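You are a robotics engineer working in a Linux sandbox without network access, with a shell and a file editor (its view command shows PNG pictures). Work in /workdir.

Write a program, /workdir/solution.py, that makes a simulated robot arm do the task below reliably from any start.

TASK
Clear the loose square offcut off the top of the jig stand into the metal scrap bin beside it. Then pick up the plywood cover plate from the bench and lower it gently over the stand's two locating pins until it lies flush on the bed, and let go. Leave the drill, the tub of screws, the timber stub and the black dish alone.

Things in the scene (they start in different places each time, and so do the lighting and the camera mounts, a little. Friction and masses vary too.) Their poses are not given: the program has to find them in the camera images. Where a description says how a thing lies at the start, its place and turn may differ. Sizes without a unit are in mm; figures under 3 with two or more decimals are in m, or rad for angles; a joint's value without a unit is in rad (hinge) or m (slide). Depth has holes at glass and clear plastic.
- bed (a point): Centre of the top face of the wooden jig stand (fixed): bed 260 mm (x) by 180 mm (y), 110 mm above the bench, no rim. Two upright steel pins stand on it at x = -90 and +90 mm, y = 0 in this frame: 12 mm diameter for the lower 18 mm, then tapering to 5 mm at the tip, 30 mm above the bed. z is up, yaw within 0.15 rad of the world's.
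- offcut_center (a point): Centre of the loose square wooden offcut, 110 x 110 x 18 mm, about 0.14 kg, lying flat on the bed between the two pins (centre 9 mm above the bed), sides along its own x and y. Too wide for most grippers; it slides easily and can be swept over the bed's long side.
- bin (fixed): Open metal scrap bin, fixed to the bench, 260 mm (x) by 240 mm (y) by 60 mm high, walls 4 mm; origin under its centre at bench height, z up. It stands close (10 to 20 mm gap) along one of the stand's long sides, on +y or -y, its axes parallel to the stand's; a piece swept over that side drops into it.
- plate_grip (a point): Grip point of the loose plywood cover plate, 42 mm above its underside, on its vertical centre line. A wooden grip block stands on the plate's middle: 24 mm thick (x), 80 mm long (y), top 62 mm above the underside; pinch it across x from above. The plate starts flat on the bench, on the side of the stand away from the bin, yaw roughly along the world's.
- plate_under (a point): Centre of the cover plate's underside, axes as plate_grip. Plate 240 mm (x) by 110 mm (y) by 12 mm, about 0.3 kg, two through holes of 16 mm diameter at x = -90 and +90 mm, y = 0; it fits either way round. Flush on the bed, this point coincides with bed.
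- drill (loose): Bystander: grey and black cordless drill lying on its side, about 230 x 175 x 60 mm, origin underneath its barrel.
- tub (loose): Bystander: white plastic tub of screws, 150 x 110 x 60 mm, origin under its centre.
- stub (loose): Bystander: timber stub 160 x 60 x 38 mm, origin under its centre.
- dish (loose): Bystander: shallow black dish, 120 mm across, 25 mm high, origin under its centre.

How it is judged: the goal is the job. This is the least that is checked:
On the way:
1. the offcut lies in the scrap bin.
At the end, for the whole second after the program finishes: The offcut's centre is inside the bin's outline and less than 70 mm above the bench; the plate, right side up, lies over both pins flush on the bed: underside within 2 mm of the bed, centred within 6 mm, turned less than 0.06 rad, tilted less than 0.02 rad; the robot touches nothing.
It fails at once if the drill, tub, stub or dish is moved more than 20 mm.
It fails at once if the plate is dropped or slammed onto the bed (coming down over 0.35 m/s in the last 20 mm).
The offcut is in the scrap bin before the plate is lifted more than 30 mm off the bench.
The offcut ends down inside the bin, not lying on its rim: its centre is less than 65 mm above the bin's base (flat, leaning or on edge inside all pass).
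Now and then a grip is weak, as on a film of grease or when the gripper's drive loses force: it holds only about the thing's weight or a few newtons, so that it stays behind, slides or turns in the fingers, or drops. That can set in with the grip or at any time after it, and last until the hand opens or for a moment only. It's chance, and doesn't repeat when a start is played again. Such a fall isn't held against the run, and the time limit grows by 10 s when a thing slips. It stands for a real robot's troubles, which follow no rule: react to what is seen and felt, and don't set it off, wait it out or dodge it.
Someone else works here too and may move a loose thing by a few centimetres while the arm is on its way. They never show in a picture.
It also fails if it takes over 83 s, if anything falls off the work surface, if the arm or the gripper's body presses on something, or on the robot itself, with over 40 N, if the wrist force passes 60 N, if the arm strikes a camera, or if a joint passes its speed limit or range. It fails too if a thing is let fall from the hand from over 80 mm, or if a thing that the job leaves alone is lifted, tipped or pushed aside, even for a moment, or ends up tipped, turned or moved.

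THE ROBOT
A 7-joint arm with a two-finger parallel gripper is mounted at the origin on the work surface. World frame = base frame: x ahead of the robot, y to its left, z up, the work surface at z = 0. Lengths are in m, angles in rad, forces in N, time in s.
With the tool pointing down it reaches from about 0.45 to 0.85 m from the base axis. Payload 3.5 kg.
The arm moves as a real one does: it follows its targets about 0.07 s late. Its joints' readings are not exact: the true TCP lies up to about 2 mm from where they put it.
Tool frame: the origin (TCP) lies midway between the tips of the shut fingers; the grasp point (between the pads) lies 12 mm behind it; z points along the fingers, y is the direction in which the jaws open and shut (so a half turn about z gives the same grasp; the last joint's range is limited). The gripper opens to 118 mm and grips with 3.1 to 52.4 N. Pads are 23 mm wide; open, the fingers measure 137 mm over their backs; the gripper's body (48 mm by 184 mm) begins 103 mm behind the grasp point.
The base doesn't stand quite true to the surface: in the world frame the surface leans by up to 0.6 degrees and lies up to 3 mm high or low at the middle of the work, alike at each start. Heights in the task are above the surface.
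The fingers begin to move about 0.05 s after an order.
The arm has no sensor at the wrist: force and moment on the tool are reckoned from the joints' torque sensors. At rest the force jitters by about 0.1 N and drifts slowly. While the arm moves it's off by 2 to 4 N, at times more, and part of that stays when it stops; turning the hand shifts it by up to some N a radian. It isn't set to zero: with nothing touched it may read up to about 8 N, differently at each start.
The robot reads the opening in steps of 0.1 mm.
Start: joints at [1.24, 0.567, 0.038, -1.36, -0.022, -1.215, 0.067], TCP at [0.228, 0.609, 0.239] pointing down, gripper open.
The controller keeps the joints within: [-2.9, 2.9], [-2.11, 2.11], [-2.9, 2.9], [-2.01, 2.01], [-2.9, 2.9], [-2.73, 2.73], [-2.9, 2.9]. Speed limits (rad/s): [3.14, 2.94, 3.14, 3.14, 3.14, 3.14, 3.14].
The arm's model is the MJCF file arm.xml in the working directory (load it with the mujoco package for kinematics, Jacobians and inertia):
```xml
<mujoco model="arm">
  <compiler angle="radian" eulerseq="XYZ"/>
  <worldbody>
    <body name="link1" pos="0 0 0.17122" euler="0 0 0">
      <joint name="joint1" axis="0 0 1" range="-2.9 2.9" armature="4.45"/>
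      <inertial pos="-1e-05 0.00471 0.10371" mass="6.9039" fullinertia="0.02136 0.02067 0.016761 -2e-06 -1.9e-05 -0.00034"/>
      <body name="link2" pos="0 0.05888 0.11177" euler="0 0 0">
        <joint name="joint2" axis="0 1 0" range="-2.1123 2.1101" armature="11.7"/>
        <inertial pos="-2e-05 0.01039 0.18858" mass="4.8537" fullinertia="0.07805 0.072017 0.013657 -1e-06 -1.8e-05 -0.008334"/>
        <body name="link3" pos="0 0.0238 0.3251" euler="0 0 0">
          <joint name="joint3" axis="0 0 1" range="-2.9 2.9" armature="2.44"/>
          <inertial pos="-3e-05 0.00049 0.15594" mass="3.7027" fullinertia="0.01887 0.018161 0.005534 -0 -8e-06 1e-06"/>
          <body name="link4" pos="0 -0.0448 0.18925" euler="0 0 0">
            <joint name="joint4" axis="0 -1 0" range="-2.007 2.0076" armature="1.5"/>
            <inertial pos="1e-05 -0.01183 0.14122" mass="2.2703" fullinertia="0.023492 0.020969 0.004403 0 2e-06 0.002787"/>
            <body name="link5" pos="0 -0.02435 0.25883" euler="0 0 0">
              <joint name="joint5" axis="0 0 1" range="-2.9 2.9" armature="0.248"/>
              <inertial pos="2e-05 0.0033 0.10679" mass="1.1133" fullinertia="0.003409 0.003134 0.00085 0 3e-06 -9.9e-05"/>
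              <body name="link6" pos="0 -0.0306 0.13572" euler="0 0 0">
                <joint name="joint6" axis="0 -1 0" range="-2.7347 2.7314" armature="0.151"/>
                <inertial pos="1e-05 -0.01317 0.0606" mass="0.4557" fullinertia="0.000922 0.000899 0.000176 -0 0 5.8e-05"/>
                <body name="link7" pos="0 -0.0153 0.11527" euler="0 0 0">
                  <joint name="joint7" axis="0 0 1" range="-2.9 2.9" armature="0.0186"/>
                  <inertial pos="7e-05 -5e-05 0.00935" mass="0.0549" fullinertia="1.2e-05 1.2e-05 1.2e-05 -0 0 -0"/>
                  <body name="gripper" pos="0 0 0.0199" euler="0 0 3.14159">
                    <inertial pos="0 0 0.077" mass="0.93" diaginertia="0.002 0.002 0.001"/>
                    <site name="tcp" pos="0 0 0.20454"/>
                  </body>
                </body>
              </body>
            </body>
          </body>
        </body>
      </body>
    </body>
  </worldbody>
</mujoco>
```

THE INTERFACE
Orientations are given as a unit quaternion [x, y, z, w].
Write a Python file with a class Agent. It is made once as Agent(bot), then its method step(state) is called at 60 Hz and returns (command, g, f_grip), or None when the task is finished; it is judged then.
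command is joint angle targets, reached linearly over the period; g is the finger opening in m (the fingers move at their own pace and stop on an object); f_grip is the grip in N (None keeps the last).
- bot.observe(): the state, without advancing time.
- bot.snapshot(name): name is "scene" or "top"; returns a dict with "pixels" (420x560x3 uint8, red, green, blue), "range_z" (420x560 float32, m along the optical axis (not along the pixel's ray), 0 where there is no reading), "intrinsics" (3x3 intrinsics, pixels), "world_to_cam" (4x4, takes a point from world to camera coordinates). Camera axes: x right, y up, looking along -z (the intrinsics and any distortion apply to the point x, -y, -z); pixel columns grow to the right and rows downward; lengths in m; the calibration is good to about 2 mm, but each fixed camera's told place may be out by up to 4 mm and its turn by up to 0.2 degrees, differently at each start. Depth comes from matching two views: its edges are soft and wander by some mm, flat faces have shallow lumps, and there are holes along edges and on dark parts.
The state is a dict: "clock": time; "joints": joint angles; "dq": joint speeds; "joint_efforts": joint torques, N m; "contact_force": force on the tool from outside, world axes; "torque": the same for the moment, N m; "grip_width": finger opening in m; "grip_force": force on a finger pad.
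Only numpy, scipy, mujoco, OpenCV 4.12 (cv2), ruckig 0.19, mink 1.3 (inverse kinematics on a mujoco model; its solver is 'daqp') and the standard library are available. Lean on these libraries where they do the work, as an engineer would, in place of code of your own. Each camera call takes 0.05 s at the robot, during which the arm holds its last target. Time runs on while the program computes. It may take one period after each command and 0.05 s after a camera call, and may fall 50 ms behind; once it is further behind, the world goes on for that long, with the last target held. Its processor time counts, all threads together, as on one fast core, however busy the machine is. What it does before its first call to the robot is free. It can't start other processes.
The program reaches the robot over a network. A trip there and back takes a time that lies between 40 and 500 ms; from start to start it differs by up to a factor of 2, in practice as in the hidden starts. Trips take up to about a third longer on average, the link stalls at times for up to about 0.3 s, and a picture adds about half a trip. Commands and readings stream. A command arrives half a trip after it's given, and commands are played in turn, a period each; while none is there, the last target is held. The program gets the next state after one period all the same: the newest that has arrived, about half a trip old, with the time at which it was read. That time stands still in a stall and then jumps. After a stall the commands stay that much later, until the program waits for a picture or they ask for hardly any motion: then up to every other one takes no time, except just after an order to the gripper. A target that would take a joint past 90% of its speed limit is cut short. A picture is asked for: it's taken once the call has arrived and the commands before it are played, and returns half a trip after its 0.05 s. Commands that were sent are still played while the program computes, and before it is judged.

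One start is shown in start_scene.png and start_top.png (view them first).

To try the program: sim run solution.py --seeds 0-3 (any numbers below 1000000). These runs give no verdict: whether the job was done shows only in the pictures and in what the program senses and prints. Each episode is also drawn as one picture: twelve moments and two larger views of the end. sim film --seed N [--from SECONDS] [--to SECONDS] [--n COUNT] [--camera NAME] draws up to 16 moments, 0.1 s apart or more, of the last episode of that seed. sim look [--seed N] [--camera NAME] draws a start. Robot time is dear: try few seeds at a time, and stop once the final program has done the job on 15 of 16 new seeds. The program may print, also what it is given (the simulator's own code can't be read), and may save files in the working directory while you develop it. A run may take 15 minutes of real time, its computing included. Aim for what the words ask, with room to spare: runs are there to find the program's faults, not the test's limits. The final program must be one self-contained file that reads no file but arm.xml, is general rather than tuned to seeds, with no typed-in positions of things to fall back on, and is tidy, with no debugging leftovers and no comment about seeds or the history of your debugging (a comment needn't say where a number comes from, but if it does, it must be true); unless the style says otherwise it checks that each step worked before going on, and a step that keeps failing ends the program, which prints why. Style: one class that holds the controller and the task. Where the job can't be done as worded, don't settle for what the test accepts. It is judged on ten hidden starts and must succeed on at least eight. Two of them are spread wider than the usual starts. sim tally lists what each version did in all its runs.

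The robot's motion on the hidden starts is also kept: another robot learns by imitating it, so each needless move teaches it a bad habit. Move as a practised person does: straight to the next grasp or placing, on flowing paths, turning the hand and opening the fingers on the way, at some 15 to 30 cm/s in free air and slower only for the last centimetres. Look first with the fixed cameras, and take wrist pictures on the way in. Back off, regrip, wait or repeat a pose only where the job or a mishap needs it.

View /workdir/start_scene.png

View /workdir/start_top.png

```bash
cd /workdir; ls -la; cat arm.xml | head -5; sim --help; sim run --help; sim film --help; sim look --help; nproc; python -V
```

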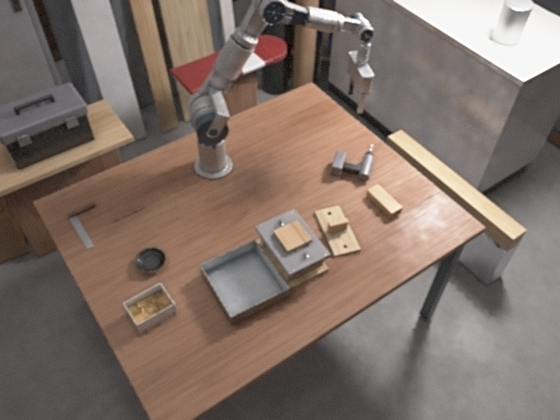

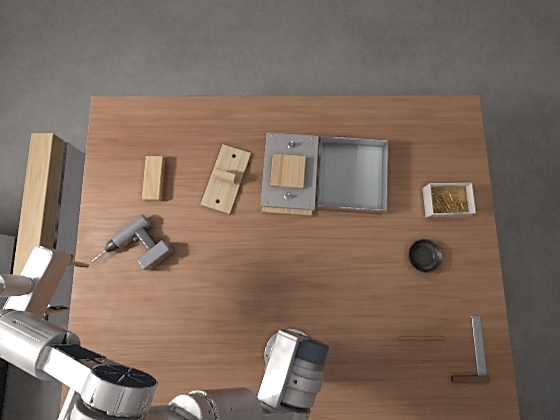

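```text
total 636
drwxr-xr-x  3 agent agent   4096 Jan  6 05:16 .
drwxr-xr-x 23 root  root    4096 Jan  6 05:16 ..
-rw-r--r--  1 agent agent   2404 Jan  1  1970 arm.xml
drwxr-xr-x  2 agent agent   4096 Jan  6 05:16 pics
-rw-r--r--  1 agent agent 321342 Jan  1  1970 start_scene.png
-rw-r--r--  1 agent agent 308564 Jan  1  1970 start_top.png
<mujoco model="arm">
  <compiler angle="radian" eulerseq="XYZ"/>
  <worldbody>
    <body name="link1" pos="0 0 0.17122" euler="0 0 0">
      <joint name="joint1" axis="0 0 1" range="-2.9 2.9" armature="4.45"/>
usage: sim [-h] {run,look,film,tally} ...

positional arguments:
  {run,look,film,tally}

options:
  -h, --help            show this help message and exit
usage: sim run [-h] [--seeds SEEDS] [--film] program

positional arguments:
  program

options:
  -h, --help     show this help message and exit
  --seeds SEEDS
  --film
usage: sim film [-h] [--seed SEED] [--from START] [--to STOP] [--n N]
                [--camera CAMERA]

options:
  -h, --help       show this help message and exit
  --seed SEED
  --from START
  --to STOP
  --n N
  --camera CAMERA
usage: sim look [-h] [--seed SEED] [--camera CAMERA]

options:
  -h, --help       show this help message and exit
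  --seed SEED
  --camera CAMERA
4
Python 3.13.15
```

```bash
cd /workdir; mkdir -p data; cat > grab.py <<'E'
import numpy as np, pickle, time, os
class Agent:
    def __init__(s, bot):
        s.bot=bot; s.n=0
    def step(s, st):
        d={'st':st}
        for k in ['top','scene','top2','scene2']:
            d[k]=s.bot.snapshot(k.strip('2')); print(k, s.bot.observe()['clock'])
        n=len(os.listdir('/workdir/data'))
        pickle.dump(d,open(f'/workdir/data/g{n}_{os.getpid()}.pkl','wb'))
        print(st, d['top']['intrinsics'], d['top']['world_to_cam'], d['scene']['intrinsics'], d['scene']['world_to_cam'], d['top'].keys())
        return None
E
time sim run grab.py --seeds 0-5; ls data pics
```

```text
seed 0: ran (3.36 s)
  peaks (forces smoothed over 0.04 s; joint_speed as a share of its limit): {'wrist_N': 0.11, 'joint_speed': 0.0}
  printed:
    top 0.35
    scene 0.8917
    top2 1.375
    scene2 1.9167
    {'clock': 0.0, 'joints': array([ 1.23978506,  0.56743851,  0.038623  , -1.36060498, -0.02201564,
           -1.21532375,  0.06701865]), 'dq': array([-0.00106566, -0.00081219, -0.00115693, -0.00034136,  0.00081573,
            0.00241921,  0.00048341]), 'joint_efforts': array([  1.19036814, -57.46849429,  -1.02354047,  15.34789677,
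            -0.1124674 ,  -0.82019382,  -0.11221892]), 'contact_force': array([ 2.38321289,  2.25660142, -3.63156173]), 'torque': array([ 0.27948721, -0.54733234, -0.1573805 ]), 'grip_force': 0.0, 'grip_width': 0.11787199999999999} [[363.15418691   0.         279.68118679]
     [  0.         363.15418691 215.83715839]
     [  0.           0.           1.        ]] [[ 0.012288   -0.9999221  -0.00219075  0.0184322 ]
     [ 0.98015892  0.01161161  0.19787286 -0.46901177]
     [-0.19783201 -0.00457874  0.98022524 -1.22169892]
     [ 0.          0.          0.          1.        ]] [[543.29608427   0.         275.88332366]
     [  0.         543.29608427 213.57162687]
     [  0.           0.           1.        ]] [[ 0.57942991  0.81496642  0.00952506 -0.28137922]
     [-0.63106061  0.44121827  0.63803522  0.21808718]
     [ 0.51577465 -0.37570758  0.76994826 -2.48202435]
     [ 0.          0.          0.          1.        ]] dict_keys(['pixels', 'range_z', 'intrinsics', 'world_to_cam'])
seed 1: ran (3.13 s)
  peaks (forces smoothed over 0.04 s; joint_speed as a share of its limit): {'wrist_N': 0.11, 'joint_speed': 0.0}
  printed:
    top 0.3
    scene 0.7917
    top2 1.225
    scene2 1.7
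    {'clock': 0.0, 'joints': array([ 1.23979705,  0.5674495 ,  0.03860627, -1.36061691, -0.02201226,
           -1.21529203,  0.06699495]), 'dq': array([-0.00087753, -0.00033441,  0.00129759,  0.00077162,  0.00097722,
            0.00144267,  0.00085199]), 'joint_efforts': array([  0.95813651, -55.26204234,  -0.77928514,  16.82309599,
            -0.59780584,   0.68604158,  -0.13080299]), 'contact_force': array([-0.30599942, -3.80821698, -0.98115301]), 'torque': array([-0.16018879,  0.05249127, -0.17188588]), 'grip_force': 0.0, 'grip_width': 0.11787199999999999} [[363.15418691   0.         279.68118679]
     [  0.         363.15418691 215.83715839]
     [  0.           0.           1.        ]] [[-0.11996605 -0.99276868 -0.00430082  0.0698178 ]
     [ 0.97175165 -0.11831102  0.20420882 -0.46910543]
     [-0.20324095  0.0203188   0.9789179  -1.20320717]
     [ 0.          0.          0.          1.        ]] [[543.29608427   0.         275.88332366]
     [  0.         543.29608427 213.57162687]
     [  0.           0.           1.        ]] [[ 0.59835119  0.80120323 -0.00701738 -0.29906318]
     [-0.62470666  0.47198918  0.62206736  0.23955223]
     [ 0.50171451 -0.36783094  0.78293228 -2.46258045]
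     [ 0.          0.          0.          1.        ]] dict_keys(['pixels', 'range_z', 'intrinsics', 'world_to_cam'])
seed 2: ran (3.4 s)
  peaks (forces smoothed over 0.04 s; joint_speed as a share of its limit): {'wrist_N': 0.11, 'joint_speed': 0.0}
  printed:
    top 0.3583
    scene 0.8667
    top2 1.425
    scene2 1.9417
    {'clock': 0.0, 'joints': array([ 1.23981319,  0.56744991,  0.03861399, -1.36060609, -0.0220253 ,
           -1.21528241,  0.06700294]), 'dq': array([ 0.00102284,  0.0001789 ,  0.00067953, -0.00127927,  0.0008184 ,
            0.00078622,  0.0004543 ]), 'joint_efforts': array([ 9.04556516e-03, -5.73306627e+01, -2.07598141e+00,  1.65315105e+01,
           -9.82830087e-01, -3.99744169e-02, -2.01386600e-02]), 'contact_force': array([-0.19896347, -0.08887421, -3.55746244]), 'torque': array([ 0.1259728 ,  0.23838656, -0.01453525]), 'grip_force': 0.0, 'grip_width': 0.11787199999999999} [[363.15418691   0.         279.68118679]
     [  0.         363.15418691 215.83715839]
     [  0.           0.           1.        ]] [[ 0.00273617 -0.99948191 -0.03206913  0.05078464]
     [ 0.98032099 -0.00364926  0.19737639 -0.46270231]
     [-0.19739116 -0.03197809  0.97980311 -1.20420362]
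     [ 0.          0.          0.          1.        ]] [[543.29608427   0.         275.88332366]
     [  0.         543.29608427 213.57162687]
     [  0.           0.           1.        ]] [[ 0.58345156  0.81199924  0.01554061 -0.30508529]
     [-0.63362644  0.44314741  0.63414344  0.20490678]
     [ 0.50803721 -0.37983892  0.77305924 -2.45291173]
     [ 0.          0.          0.          1.        ]] dict_keys(['pixels', 'range_z', 'intrinsics', 'world_to_cam'])
seed 3: ran (2.6 s)
  peaks (forces smoothed over 0.04 s; joint_speed as a share of its limit): {'wrist_N': 0.11, 'joint_speed': 0.0}
  printed:
    top 0.2417
    scene 0.5667
    top2 0.875
    scene2 1.1917
    {'clock': 0.0, 'joints': array([ 1.23980156,  0.56744775,  0.03860201, -1.36060746, -0.02199612,
           -1.21529835,  0.06700673]), 'dq': array([ 0.0003513 ,  0.00043281, -0.00034535, -0.00097973,  0.00019511,
           -0.00031667,  0.00028653]), 'joint_efforts': array([ 8.81098681e-01, -5.36311556e+01, -1.07716988e+00,  1.37300540e+01,
           -1.98919838e-01, -3.66615577e-01,  2.28583112e-02]), 'contact_force': array([1.56888445, 1.09200202, 2.29175751]), 'torque': array([ 0.14742415, -0.15418964, -0.03275645]), 'grip_force': 0.0, 'grip_width': 0.11787199999999999} [[363.15418691   0.         279.68118679]
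     [  0.         363.15418691 215.83715839]
     [  0.           0.           1.        ]] [[ 0.01472407 -0.99986048 -0.00788852  0.01350752]
     [ 0.98710216  0.01327748  0.15954005 -0.45009715]
     [-0.15941305 -0.01013586  0.98715994 -1.2504157 ]
     [ 0.          0.          0.          1.        ]] [[543.29608427   0.         275.88332366]
     [  0.         543.29608427 213.57162687]
     [  0.           0.           1.        ]] [[ 0.57970545  0.81482139  0.00277354 -0.2834076 ]
     [-0.63181394  0.44734997  0.63300012  0.21762041]
     [ 0.5145413  -0.36870598  0.77414673 -2.46544428]
     [ 0.          0.          0.          1.        ]] dict_keys(['pixels', 'range_z', 'intrinsics', 'world_to_cam'])
seed 4: ran (3.51 s)
  peaks (forces smoothed over 0.04 s; joint_speed as a share of its limit): {'wrist_N': 0.11, 'joint_speed': 0.0}
  printed:
    top 0.3917
    scene 0.9333
    top2 1.5
    scene2 2.0333
    {'clock': 0.0, 'joints': array([ 1.23979988,  0.56745001,  0.0386106 , -1.36059784, -0.02200975,
           -1.21529916,  0.0669807 ]), 'dq': array([-1.51108341e-04, -8.50683588e-04, -6.82088722e-04, -3.79379963e-05,
            6.88528577e-04,  2.08411619e-04,  2.83194941e-04]), 'joint_efforts': array([ -2.38621029, -55.69278766,  -3.63566657,  16.80040977,
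            -2.02193988,   0.82479794,  -0.32816227]), 'contact_force': array([-5.15016756, -1.42986455, -0.98354994]), 'torque': array([-0.15623176,  0.79338846, -0.30358177]), 'grip_force': 0.0, 'grip_width': 0.11787199999999999} [[363.15418691   0.         279.68118679]
     [  0.         363.15418691 215.83715839]
     [  0.           0.           1.        ]] [[-0.02557016 -0.99963668 -0.0085245   0.02638828]
     [ 0.97986249 -0.02675174  0.19787332 -0.48782043]
     [-0.19802947 -0.00329318  0.98019053 -1.22610009]
     [ 0.          0.          0.          1.        ]] [[543.29608427   0.         275.88332366]
     [  0.         543.29608427 213.57162687]
     [  0.           0.           1.        ]] [[ 0.55391255  0.83242302  0.01589954 -0.25828582]
     [-0.6384278   0.41241121  0.64986686  0.19456713]
     [ 0.53440699 -0.37012012  0.75988175 -2.48278965]
     [ 0.          0.          0.          1.        ]] dict_keys(['pixels', 'range_z', 'intrinsics', 'world_to_cam'])
seed 5: ran (3.56 s)
  peaks (forces smoothed over 0.04 s; joint_speed as a share of its limit): {'wrist_N': 0.11, 'joint_speed': 0.0}
  printed:
    top 0.3583
    scene 0.9333
    top2 1.5083
    scene2 2.0667
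    {'clock': 0.0, 'joints': array([ 1.23980247,  0.56743729,  0.03860748, -1.36062574, -0.02200748,
           -1.21531423,  0.06697707]), 'dq': array([-0.00041016, -0.00141979,  0.00029976, -0.00036141,  0.00076219,
           -0.00115648, -0.00046271]), 'joint_efforts': array([-4.70324032e-02, -5.59088002e+01, -1.57704525e+00,  1.67314315e+01,
           -2.84564409e-01,  9.31709457e-01,  4.92759507e-01]), 'contact_force': array([-0.45034963, -2.30246863, -0.79975555]), 'torque': array([-0.66775011, -0.01766359,  0.43269545]), 'grip_force': 0.0, 'grip_width': 0.11787199999999999} [[363.15418691   0.         279.68118679]
     [  0.         363.15418691 215.83715839]
     [  0.           0.           1.        ]] [[-0.00553657 -0.99998287  0.00189966  0.0166077 ]
     [ 0.98196579 -0.00507779  0.18899046 -0.46501201]
     [-0.18897758  0.00291176  0.98197709 -1.24013402]
     [ 0.          0.          0.          1.        ]] [[543.29608427   0.         275.88332366]
     [  0.         543.29608427 213.57162687]
     [  0.           0.           1.        ]] [[ 0.57513804  0.81804921  0.0034238  -0.28405853]
     [-0.63177575  0.44150997  0.63712506  0.22093731]
     [ 0.51968801 -0.36859793  0.77075283 -2.48053537]
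     [ 0.          0.          0.          1.        ]] dict_keys(['pixels', 'range_z', 'intrinsics', 'world_to_cam'])
6 run
data:
g0_906.pkl
g1_904.pkl
g2_901.pkl
g3_903.pkl
g4_1638.pkl
g5_1639.pkl

pics:

real	0m13.835s
user	0m0.060s
sys	0m0.001s
```

```bash
cd /workdir; cat > viz.py <<'E'
import numpy as np, pickle, glob, cv2
def cloud(s):
    K=s['intrinsics'];z=s['range_z'];v,u=np.mgrid[:420,:560]
    p=np.stack([(u-K[0,2])/K[0,0]*z,-(v-K[1,2])/K[1,1]*z,-z],-1)
    T=np.linalg.inv(s['world_to_cam']);return p@T[:3,:3].T+T[:3,3]
if __name__=='__main__':
    fs=sorted(glob.glob('data/g*.pkl'))
    for cam,box in(('top',(100,250,150,430)),('scene',(180,330,150,430))):
        rows=[]
        for f in fs:
            s=pickle.load(open(f,'rb'))[cam];P=cloud(s)
            h=cv2.applyColorMap(np.clip((P[...,2]+.01)/.16*255,0,255).astype('u1'),cv2.COLORMAP_TURBO);h[s['range_z']==0]=0
            a,b,c,d=box
            rows.append(cv2.resize(np.hstack([s['pixels'][a:b,c:d,::-1],h[a:b,c:d]]),None,fx=3,fy=3,interpolation=cv2.INTER_CUBIC))
        cv2.imwrite(f'{cam}A.png',np.vstack(rows[:3]));cv2.imwrite(f'{cam}B.png',np.vstack(rows[3:6]))
E
python viz.py
```

View /workdir/topA.png

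View /workdir/topB.png

View /workdir/sceneA.png

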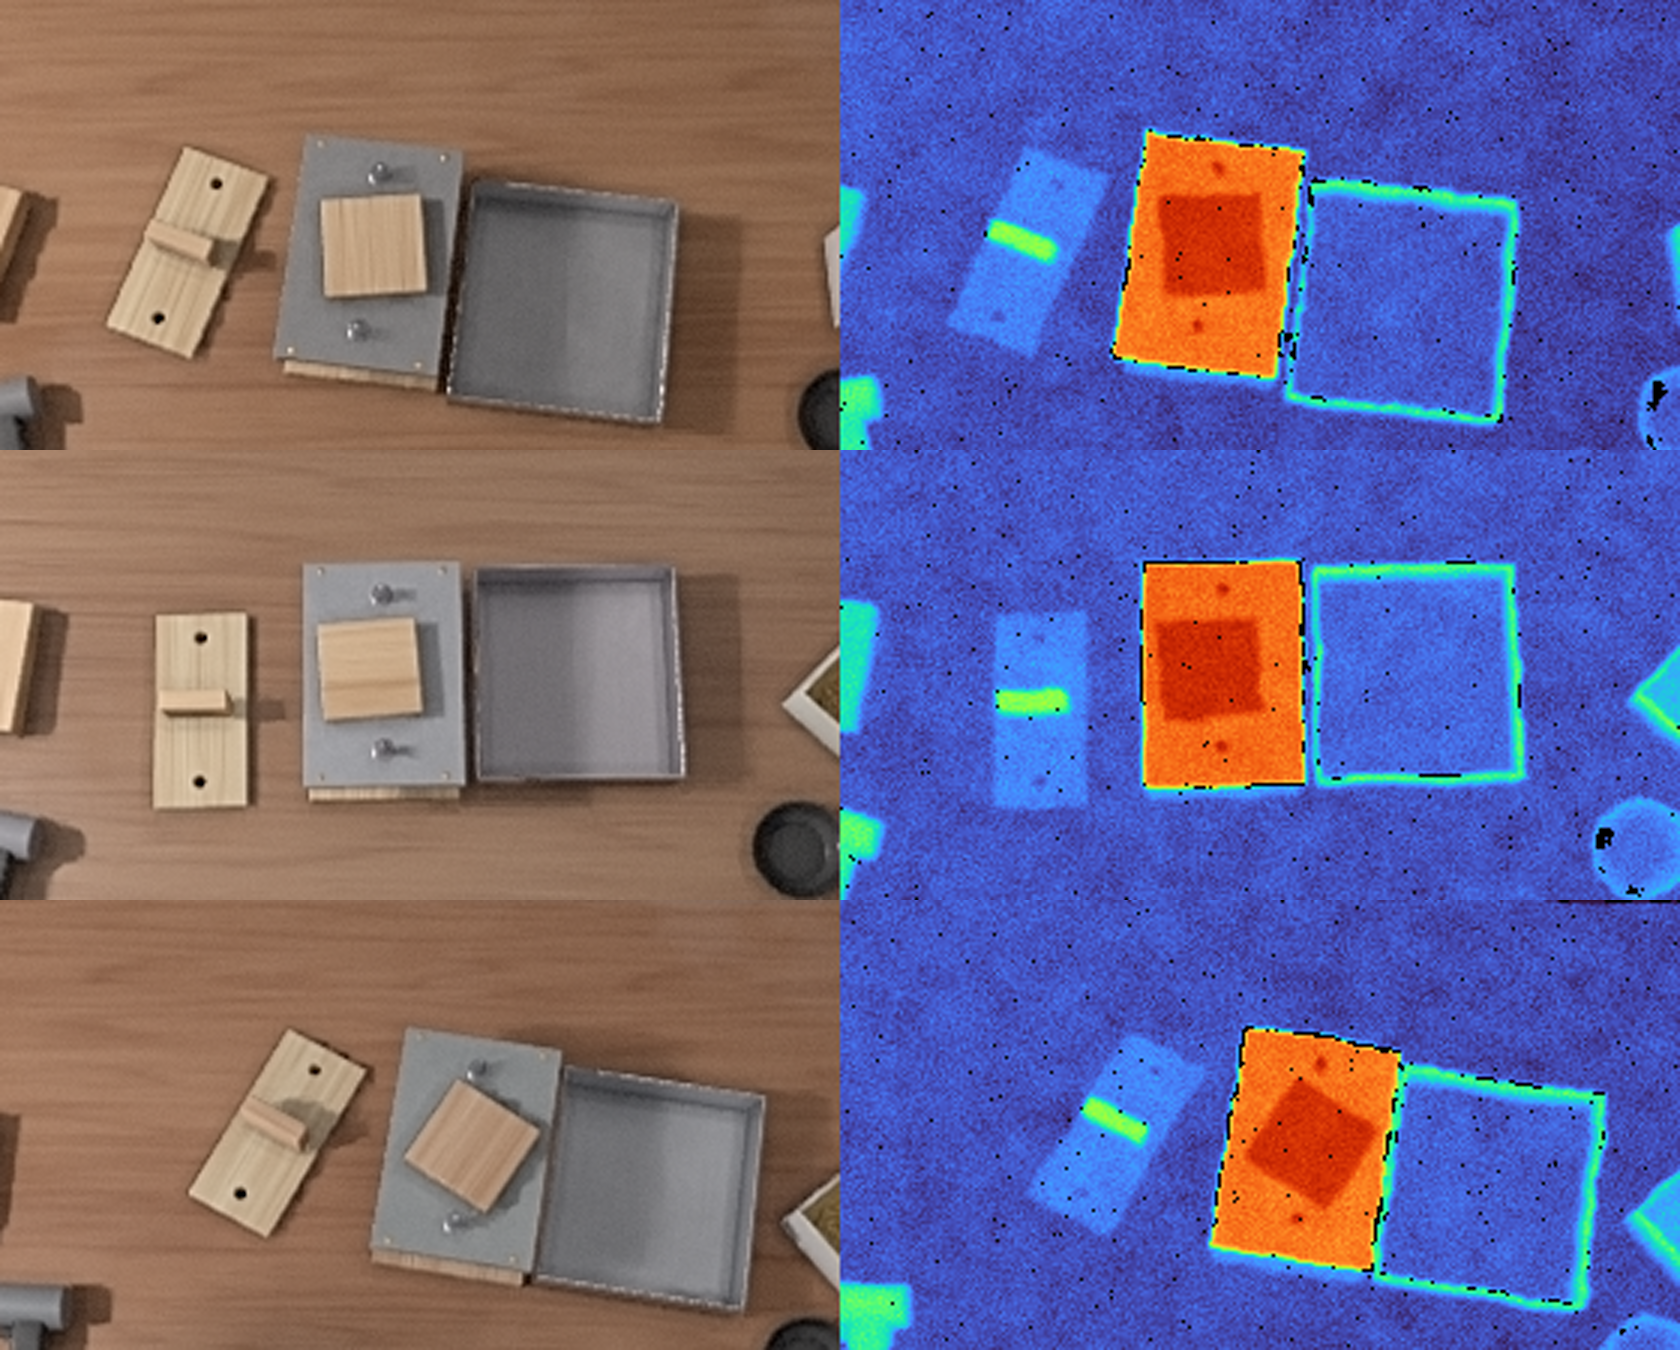

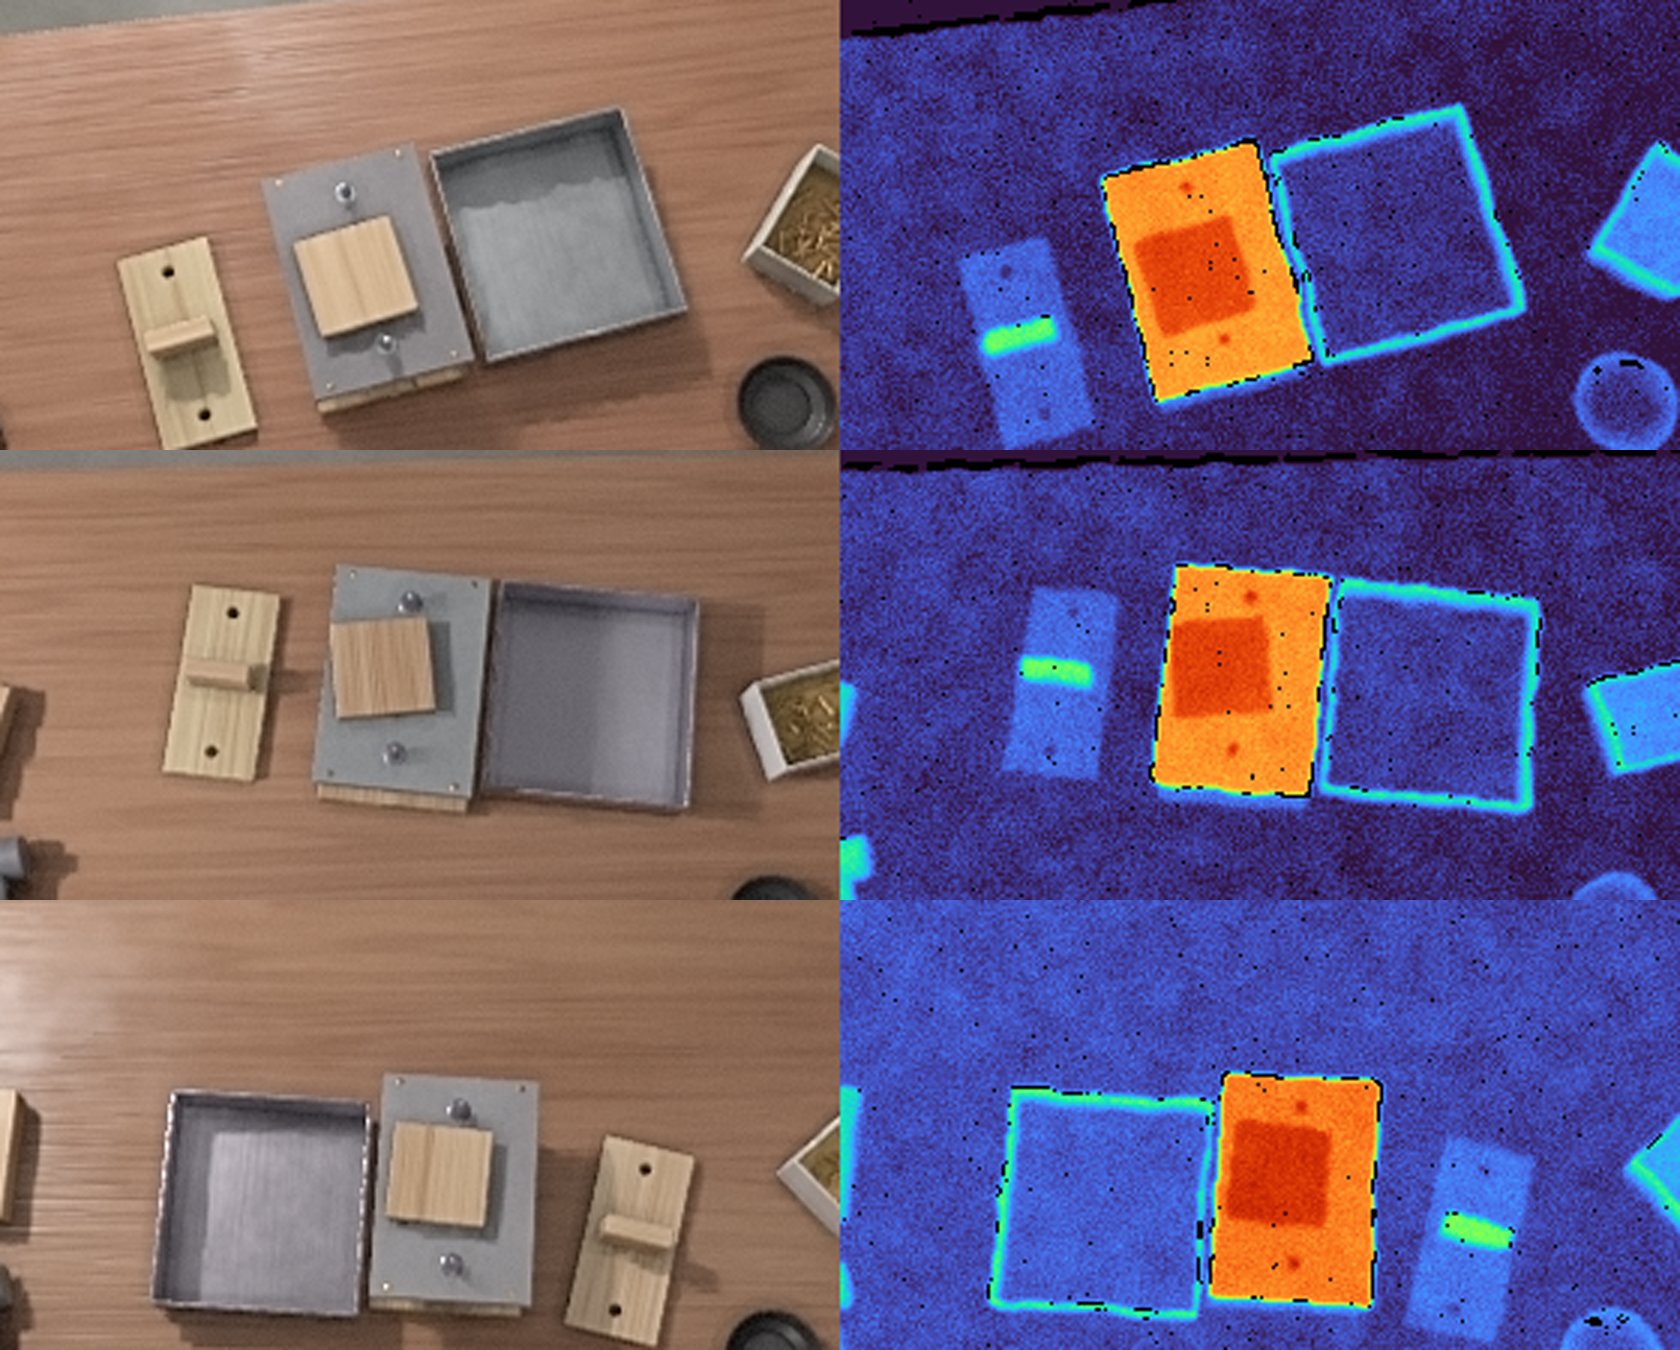

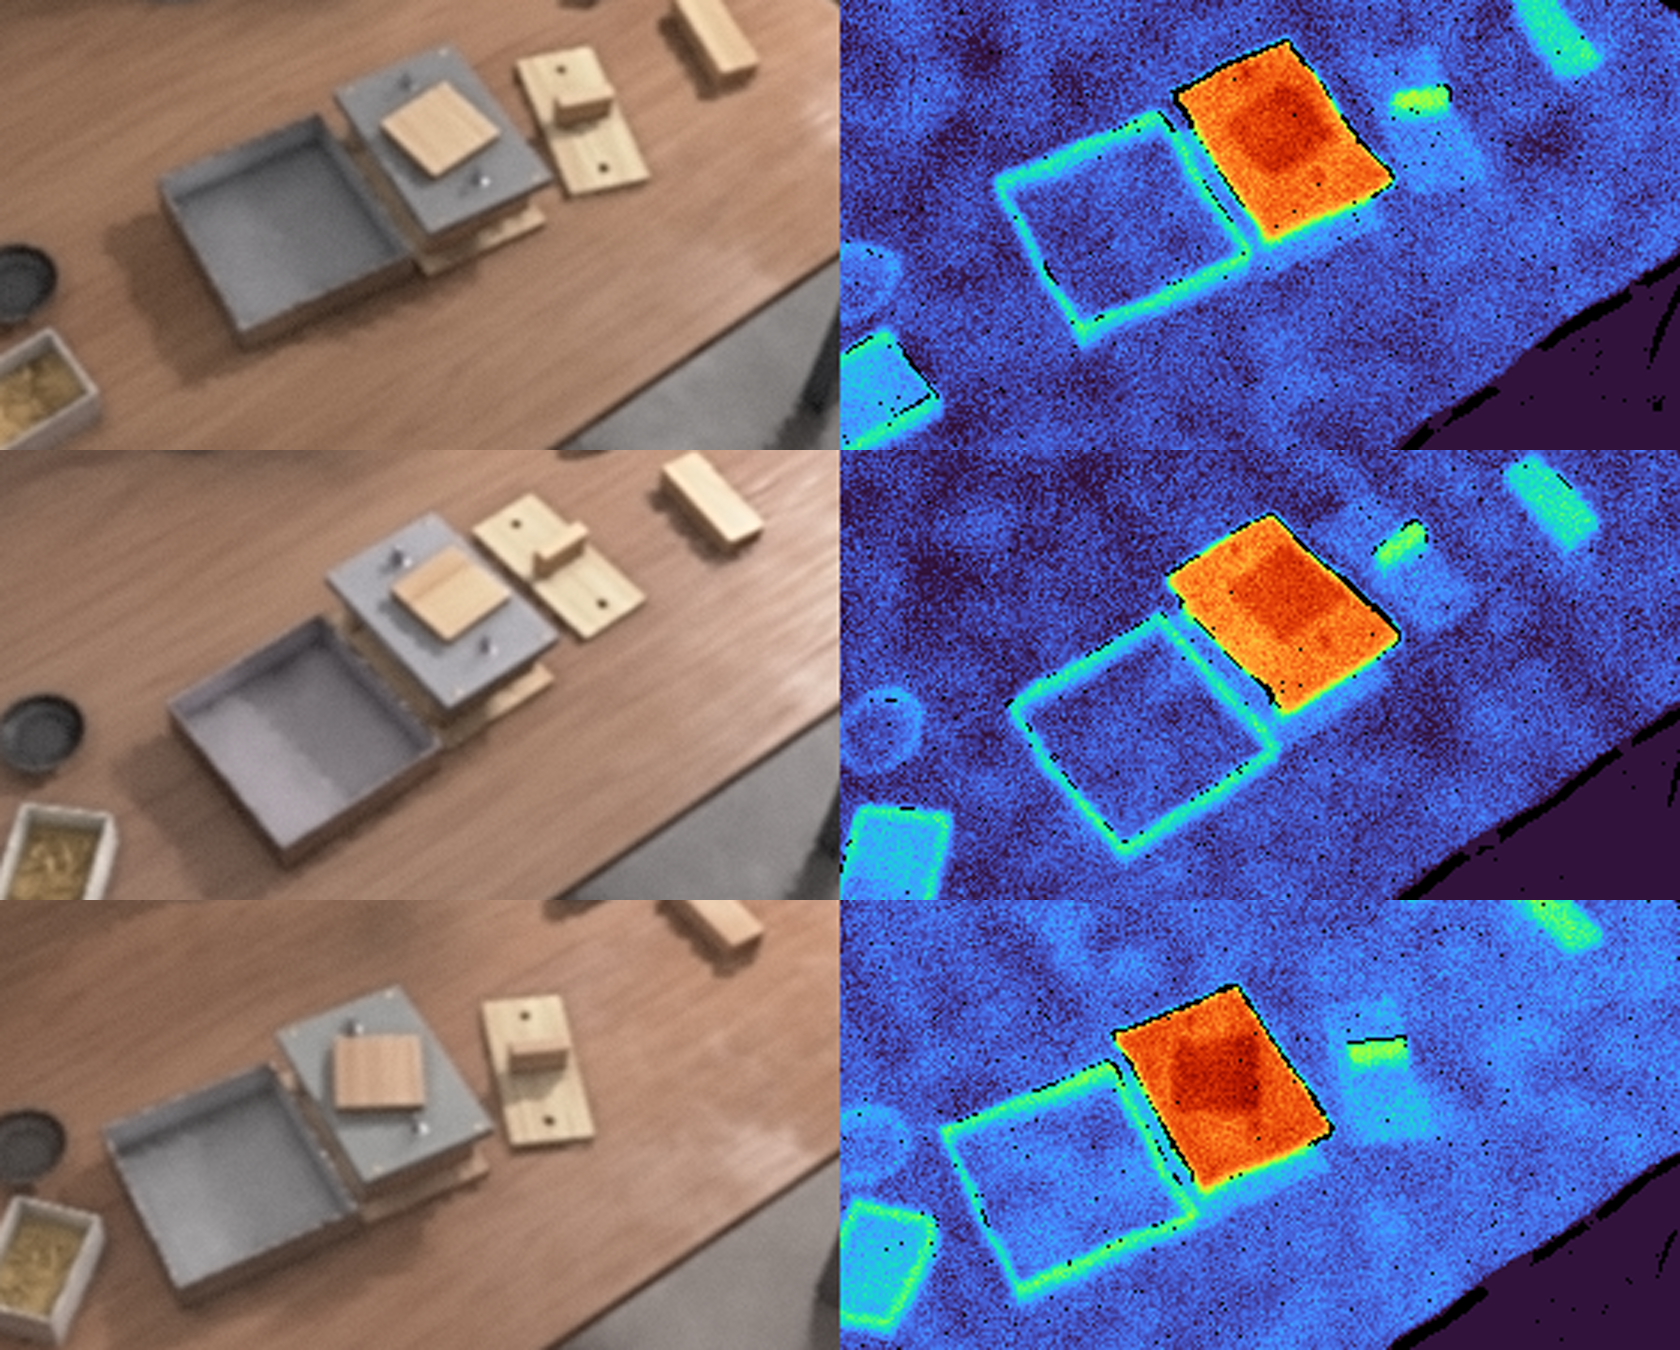

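```bash
cd /workdir; cat > a1.py <<'E'
from viz import *
import mujoco
np.set_printoptions(precision=4,suppress=True)
m=mujoco.MjModel.from_xml_path('arm.xml');d=mujoco.MjData(m);d.qpos[:]=[1.24, 0.567, 0.038, -1.36, -0.022, -1.215, 0.067];mujoco.mj_forward(m,d);print(d.site_xpos,d.site_xmat.reshape(3,3))
fs=sorted(glob.glob('data/g*.pkl'))
for f in fs:
    D=pickle.load(open(f,'rb'))
    for c in ['top','top2','scene','scene2']:
        P=cloud(D[c])[D[c]['range_z']>0]
        Q=P[(abs(P[:,0]-.6)<.3)&(abs(P[:,1])<.5)]; A=np.c_[Q[:,0]-.65,Q[:,1],np.ones(len(Q))];w=np.zeros(3)
        for t in(.02,.01,.006,.006):
            k=abs(Q[:,2]-A@w)<t;w=np.linalg.lstsq(A[k],Q[k,2],rcond=None)[0]
        h=Q[:,2]-A@w
        print(f,c,w*1000,'sd',h[k].std().round(4),'bed',np.median(h[abs(h-.11)<.008]).round(4),np.linalg.inv(D[c]['world_to_cam'])[:3,3])
    for c in['top','scene']:
        e=D[c]['range_z']-D[c+'2']['range_z'];e[abs(e)>.03]=0;print(' diff',e[200:300,200:350].std(),cv2.blur(e,(11,11))[200:300,200:350].std())
ims=[]
for f in fs:
    s=pickle.load(open(f,'rb'))['scene'];P=cloud(s);k=(abs(P[...,2]-.11)<.01)&(abs(P[...,0]-.65)<.2)&(abs(P[...,1])<.3);v,u=np.median(np.argwhere(k),0).astype(int)
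    ims.append(cv2.resize(s['pixels'][v-50:v+45,u-55:u+55,::-1],None,fx=6,fy=6,interpolation=cv2.INTER_CUBIC))
cv2.imwrite('z.png',np.vstack([np.hstack(ims[:3]),np.hstack(ims[3:6])]))
E
python a1.py; sim look --seed 2 --camera scene
```

View /workdir/z.png

```text
[[0.2278 0.6089 0.2383]] [[ 0.3505  0.9366  0.0002]
 [ 0.9366 -0.3505 -0.0001]
 [ 0.      0.0002 -1.    ]]
data/g0_906.pkl top [2.8454 3.2892 3.4906] sd 0.0027 bed 0.1098 [0.2158 0.0106 1.2728]
data/g0_906.pkl top2 [2.8748 3.6298 3.4667] sd 0.0027 bed 0.1093 [0.2158 0.0106 1.2728]
data/g0_906.pkl scene [0.1656 4.475  3.4379] sd 0.0032 bed 0.1106 [ 1.554  -0.7748  1.771 ]
data/g0_906.pkl scene2 [-4.5477  5.617   3.6194] sd 0.0032 bed 0.1099 [ 1.554  -0.7748  1.771 ]
 diff 0.003897997 0.00085188047
 diff 0.009231206 0.0026946336
data/g1_904.pkl top [ 1.9561 -0.677   5.6226] sd 0.0027 bed 0.1097 [0.2448 0.0068 1.3063]
data/g1_904.pkl top2 [ 2.6099 -0.8605  5.6788] sd 0.0027 bed 0.1097 [0.2448 0.0068 1.3063]
data/g1_904.pkl scene [1.6717 1.1547 2.213 ] sd 0.0032 bed 0.1096 [ 1.5704 -0.7754  1.7716]
data/g1_904.pkl scene2 [ 2.8159 -0.163   1.575 ] sd 0.0032 bed 0.11 [ 1.5704 -0.7754  1.7716]
 diff 0.0039126556 0.00084501086
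 diff 0.009388841 0.0026971828
data/g2_901.pkl top [1.7591 1.0627 3.9568] sd 0.0027 bed 0.109 [0.2178 0.0183 1.2904]
data/g2_901.pkl top2 [1.3192 1.149  3.852 ] sd 0.0027 bed 0.1091 [0.2178 0.0183 1.2904]
data/g2_901.pkl scene [0.3813 5.1313 9.2744] sd 0.0033 bed 0.1103 [ 1.5808 -0.7994  1.7746]
data/g2_901.pkl scene2 [-0.435   5.327   9.5251] sd 0.0032 bed 0.1092 [ 1.5808 -0.7994  1.7746]
 diff 0.004028193 0.00090713566
 diff 0.009089711 0.0022207978
data/g3_903.pkl top [ 3.5183  5.6335 -4.5585] sd 0.0027 bed 0.1098 [0.2197 0.0383 1.2739]
data/g3_903.pkl top2 [ 3.4648  5.4665 -4.6031] sd 0.0027 bed 0.1095 [0.2197 0.0383 1.2739]
data/g3_903.pkl scene [-0.8504  4.6403 -3.612 ] sd 0.0033 bed 0.11 [ 1.5641 -0.7793  1.7769]
data/g3_903.pkl scene2 [-1.396  3.737 -3.666] sd 0.0033 bed 0.1092 [ 1.5641 -0.7793  1.7769]
 diff 0.004028022 0.00092598476
 diff 0.0092403935 0.0026851522
data/g4_1638.pkl top [ 2.9985  3.2289 -3.0075] sd 0.0028 bed 0.1095 [0.2359 0.0093 1.2986]
data/g4_1638.pkl top2 [ 2.8617  3.4325 -3.0682] sd 0.0028 bed 0.1099 [0.2359 0.0093 1.2986]
data/g4_1638.pkl scene [-2.6599  0.8596  9.1078] sd 0.0032 bed 0.1095 [ 1.5941 -0.7842  1.7643]
data/g4_1638.pkl scene2 [-2.7618 -0.985   8.5153] sd 0.0032 bed 0.1107 [ 1.5941 -0.7842  1.7643]
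 diff 0.0040406943 0.0007893438
 diff 0.009301408 0.0025914717
data/g5_1639.pkl top [1.2303 3.1706 2.7869] sd 0.0028 bed 0.1092 [0.2224 0.0179 1.3056]
data/g5_1639.pkl top2 [1.4406 3.8224 2.8226] sd 0.0028 bed 0.1091 [0.2224 0.0179 1.3056]
data/g5_1639.pkl scene [-4.7541  2.7211  4.1029] sd 0.0033 bed 0.1096 [ 1.5921 -0.7795  1.7721]
data/g5_1639.pkl scene2 [-3.5243  2.9494  4.329 ] sd 0.0032 bed 0.1093 [ 1.5921 -0.7795  1.7721]
 diff 0.004149646 0.00090029894
 diff 0.009358886 0.0025913366
picture: /workdir/pics/look_1.png
```

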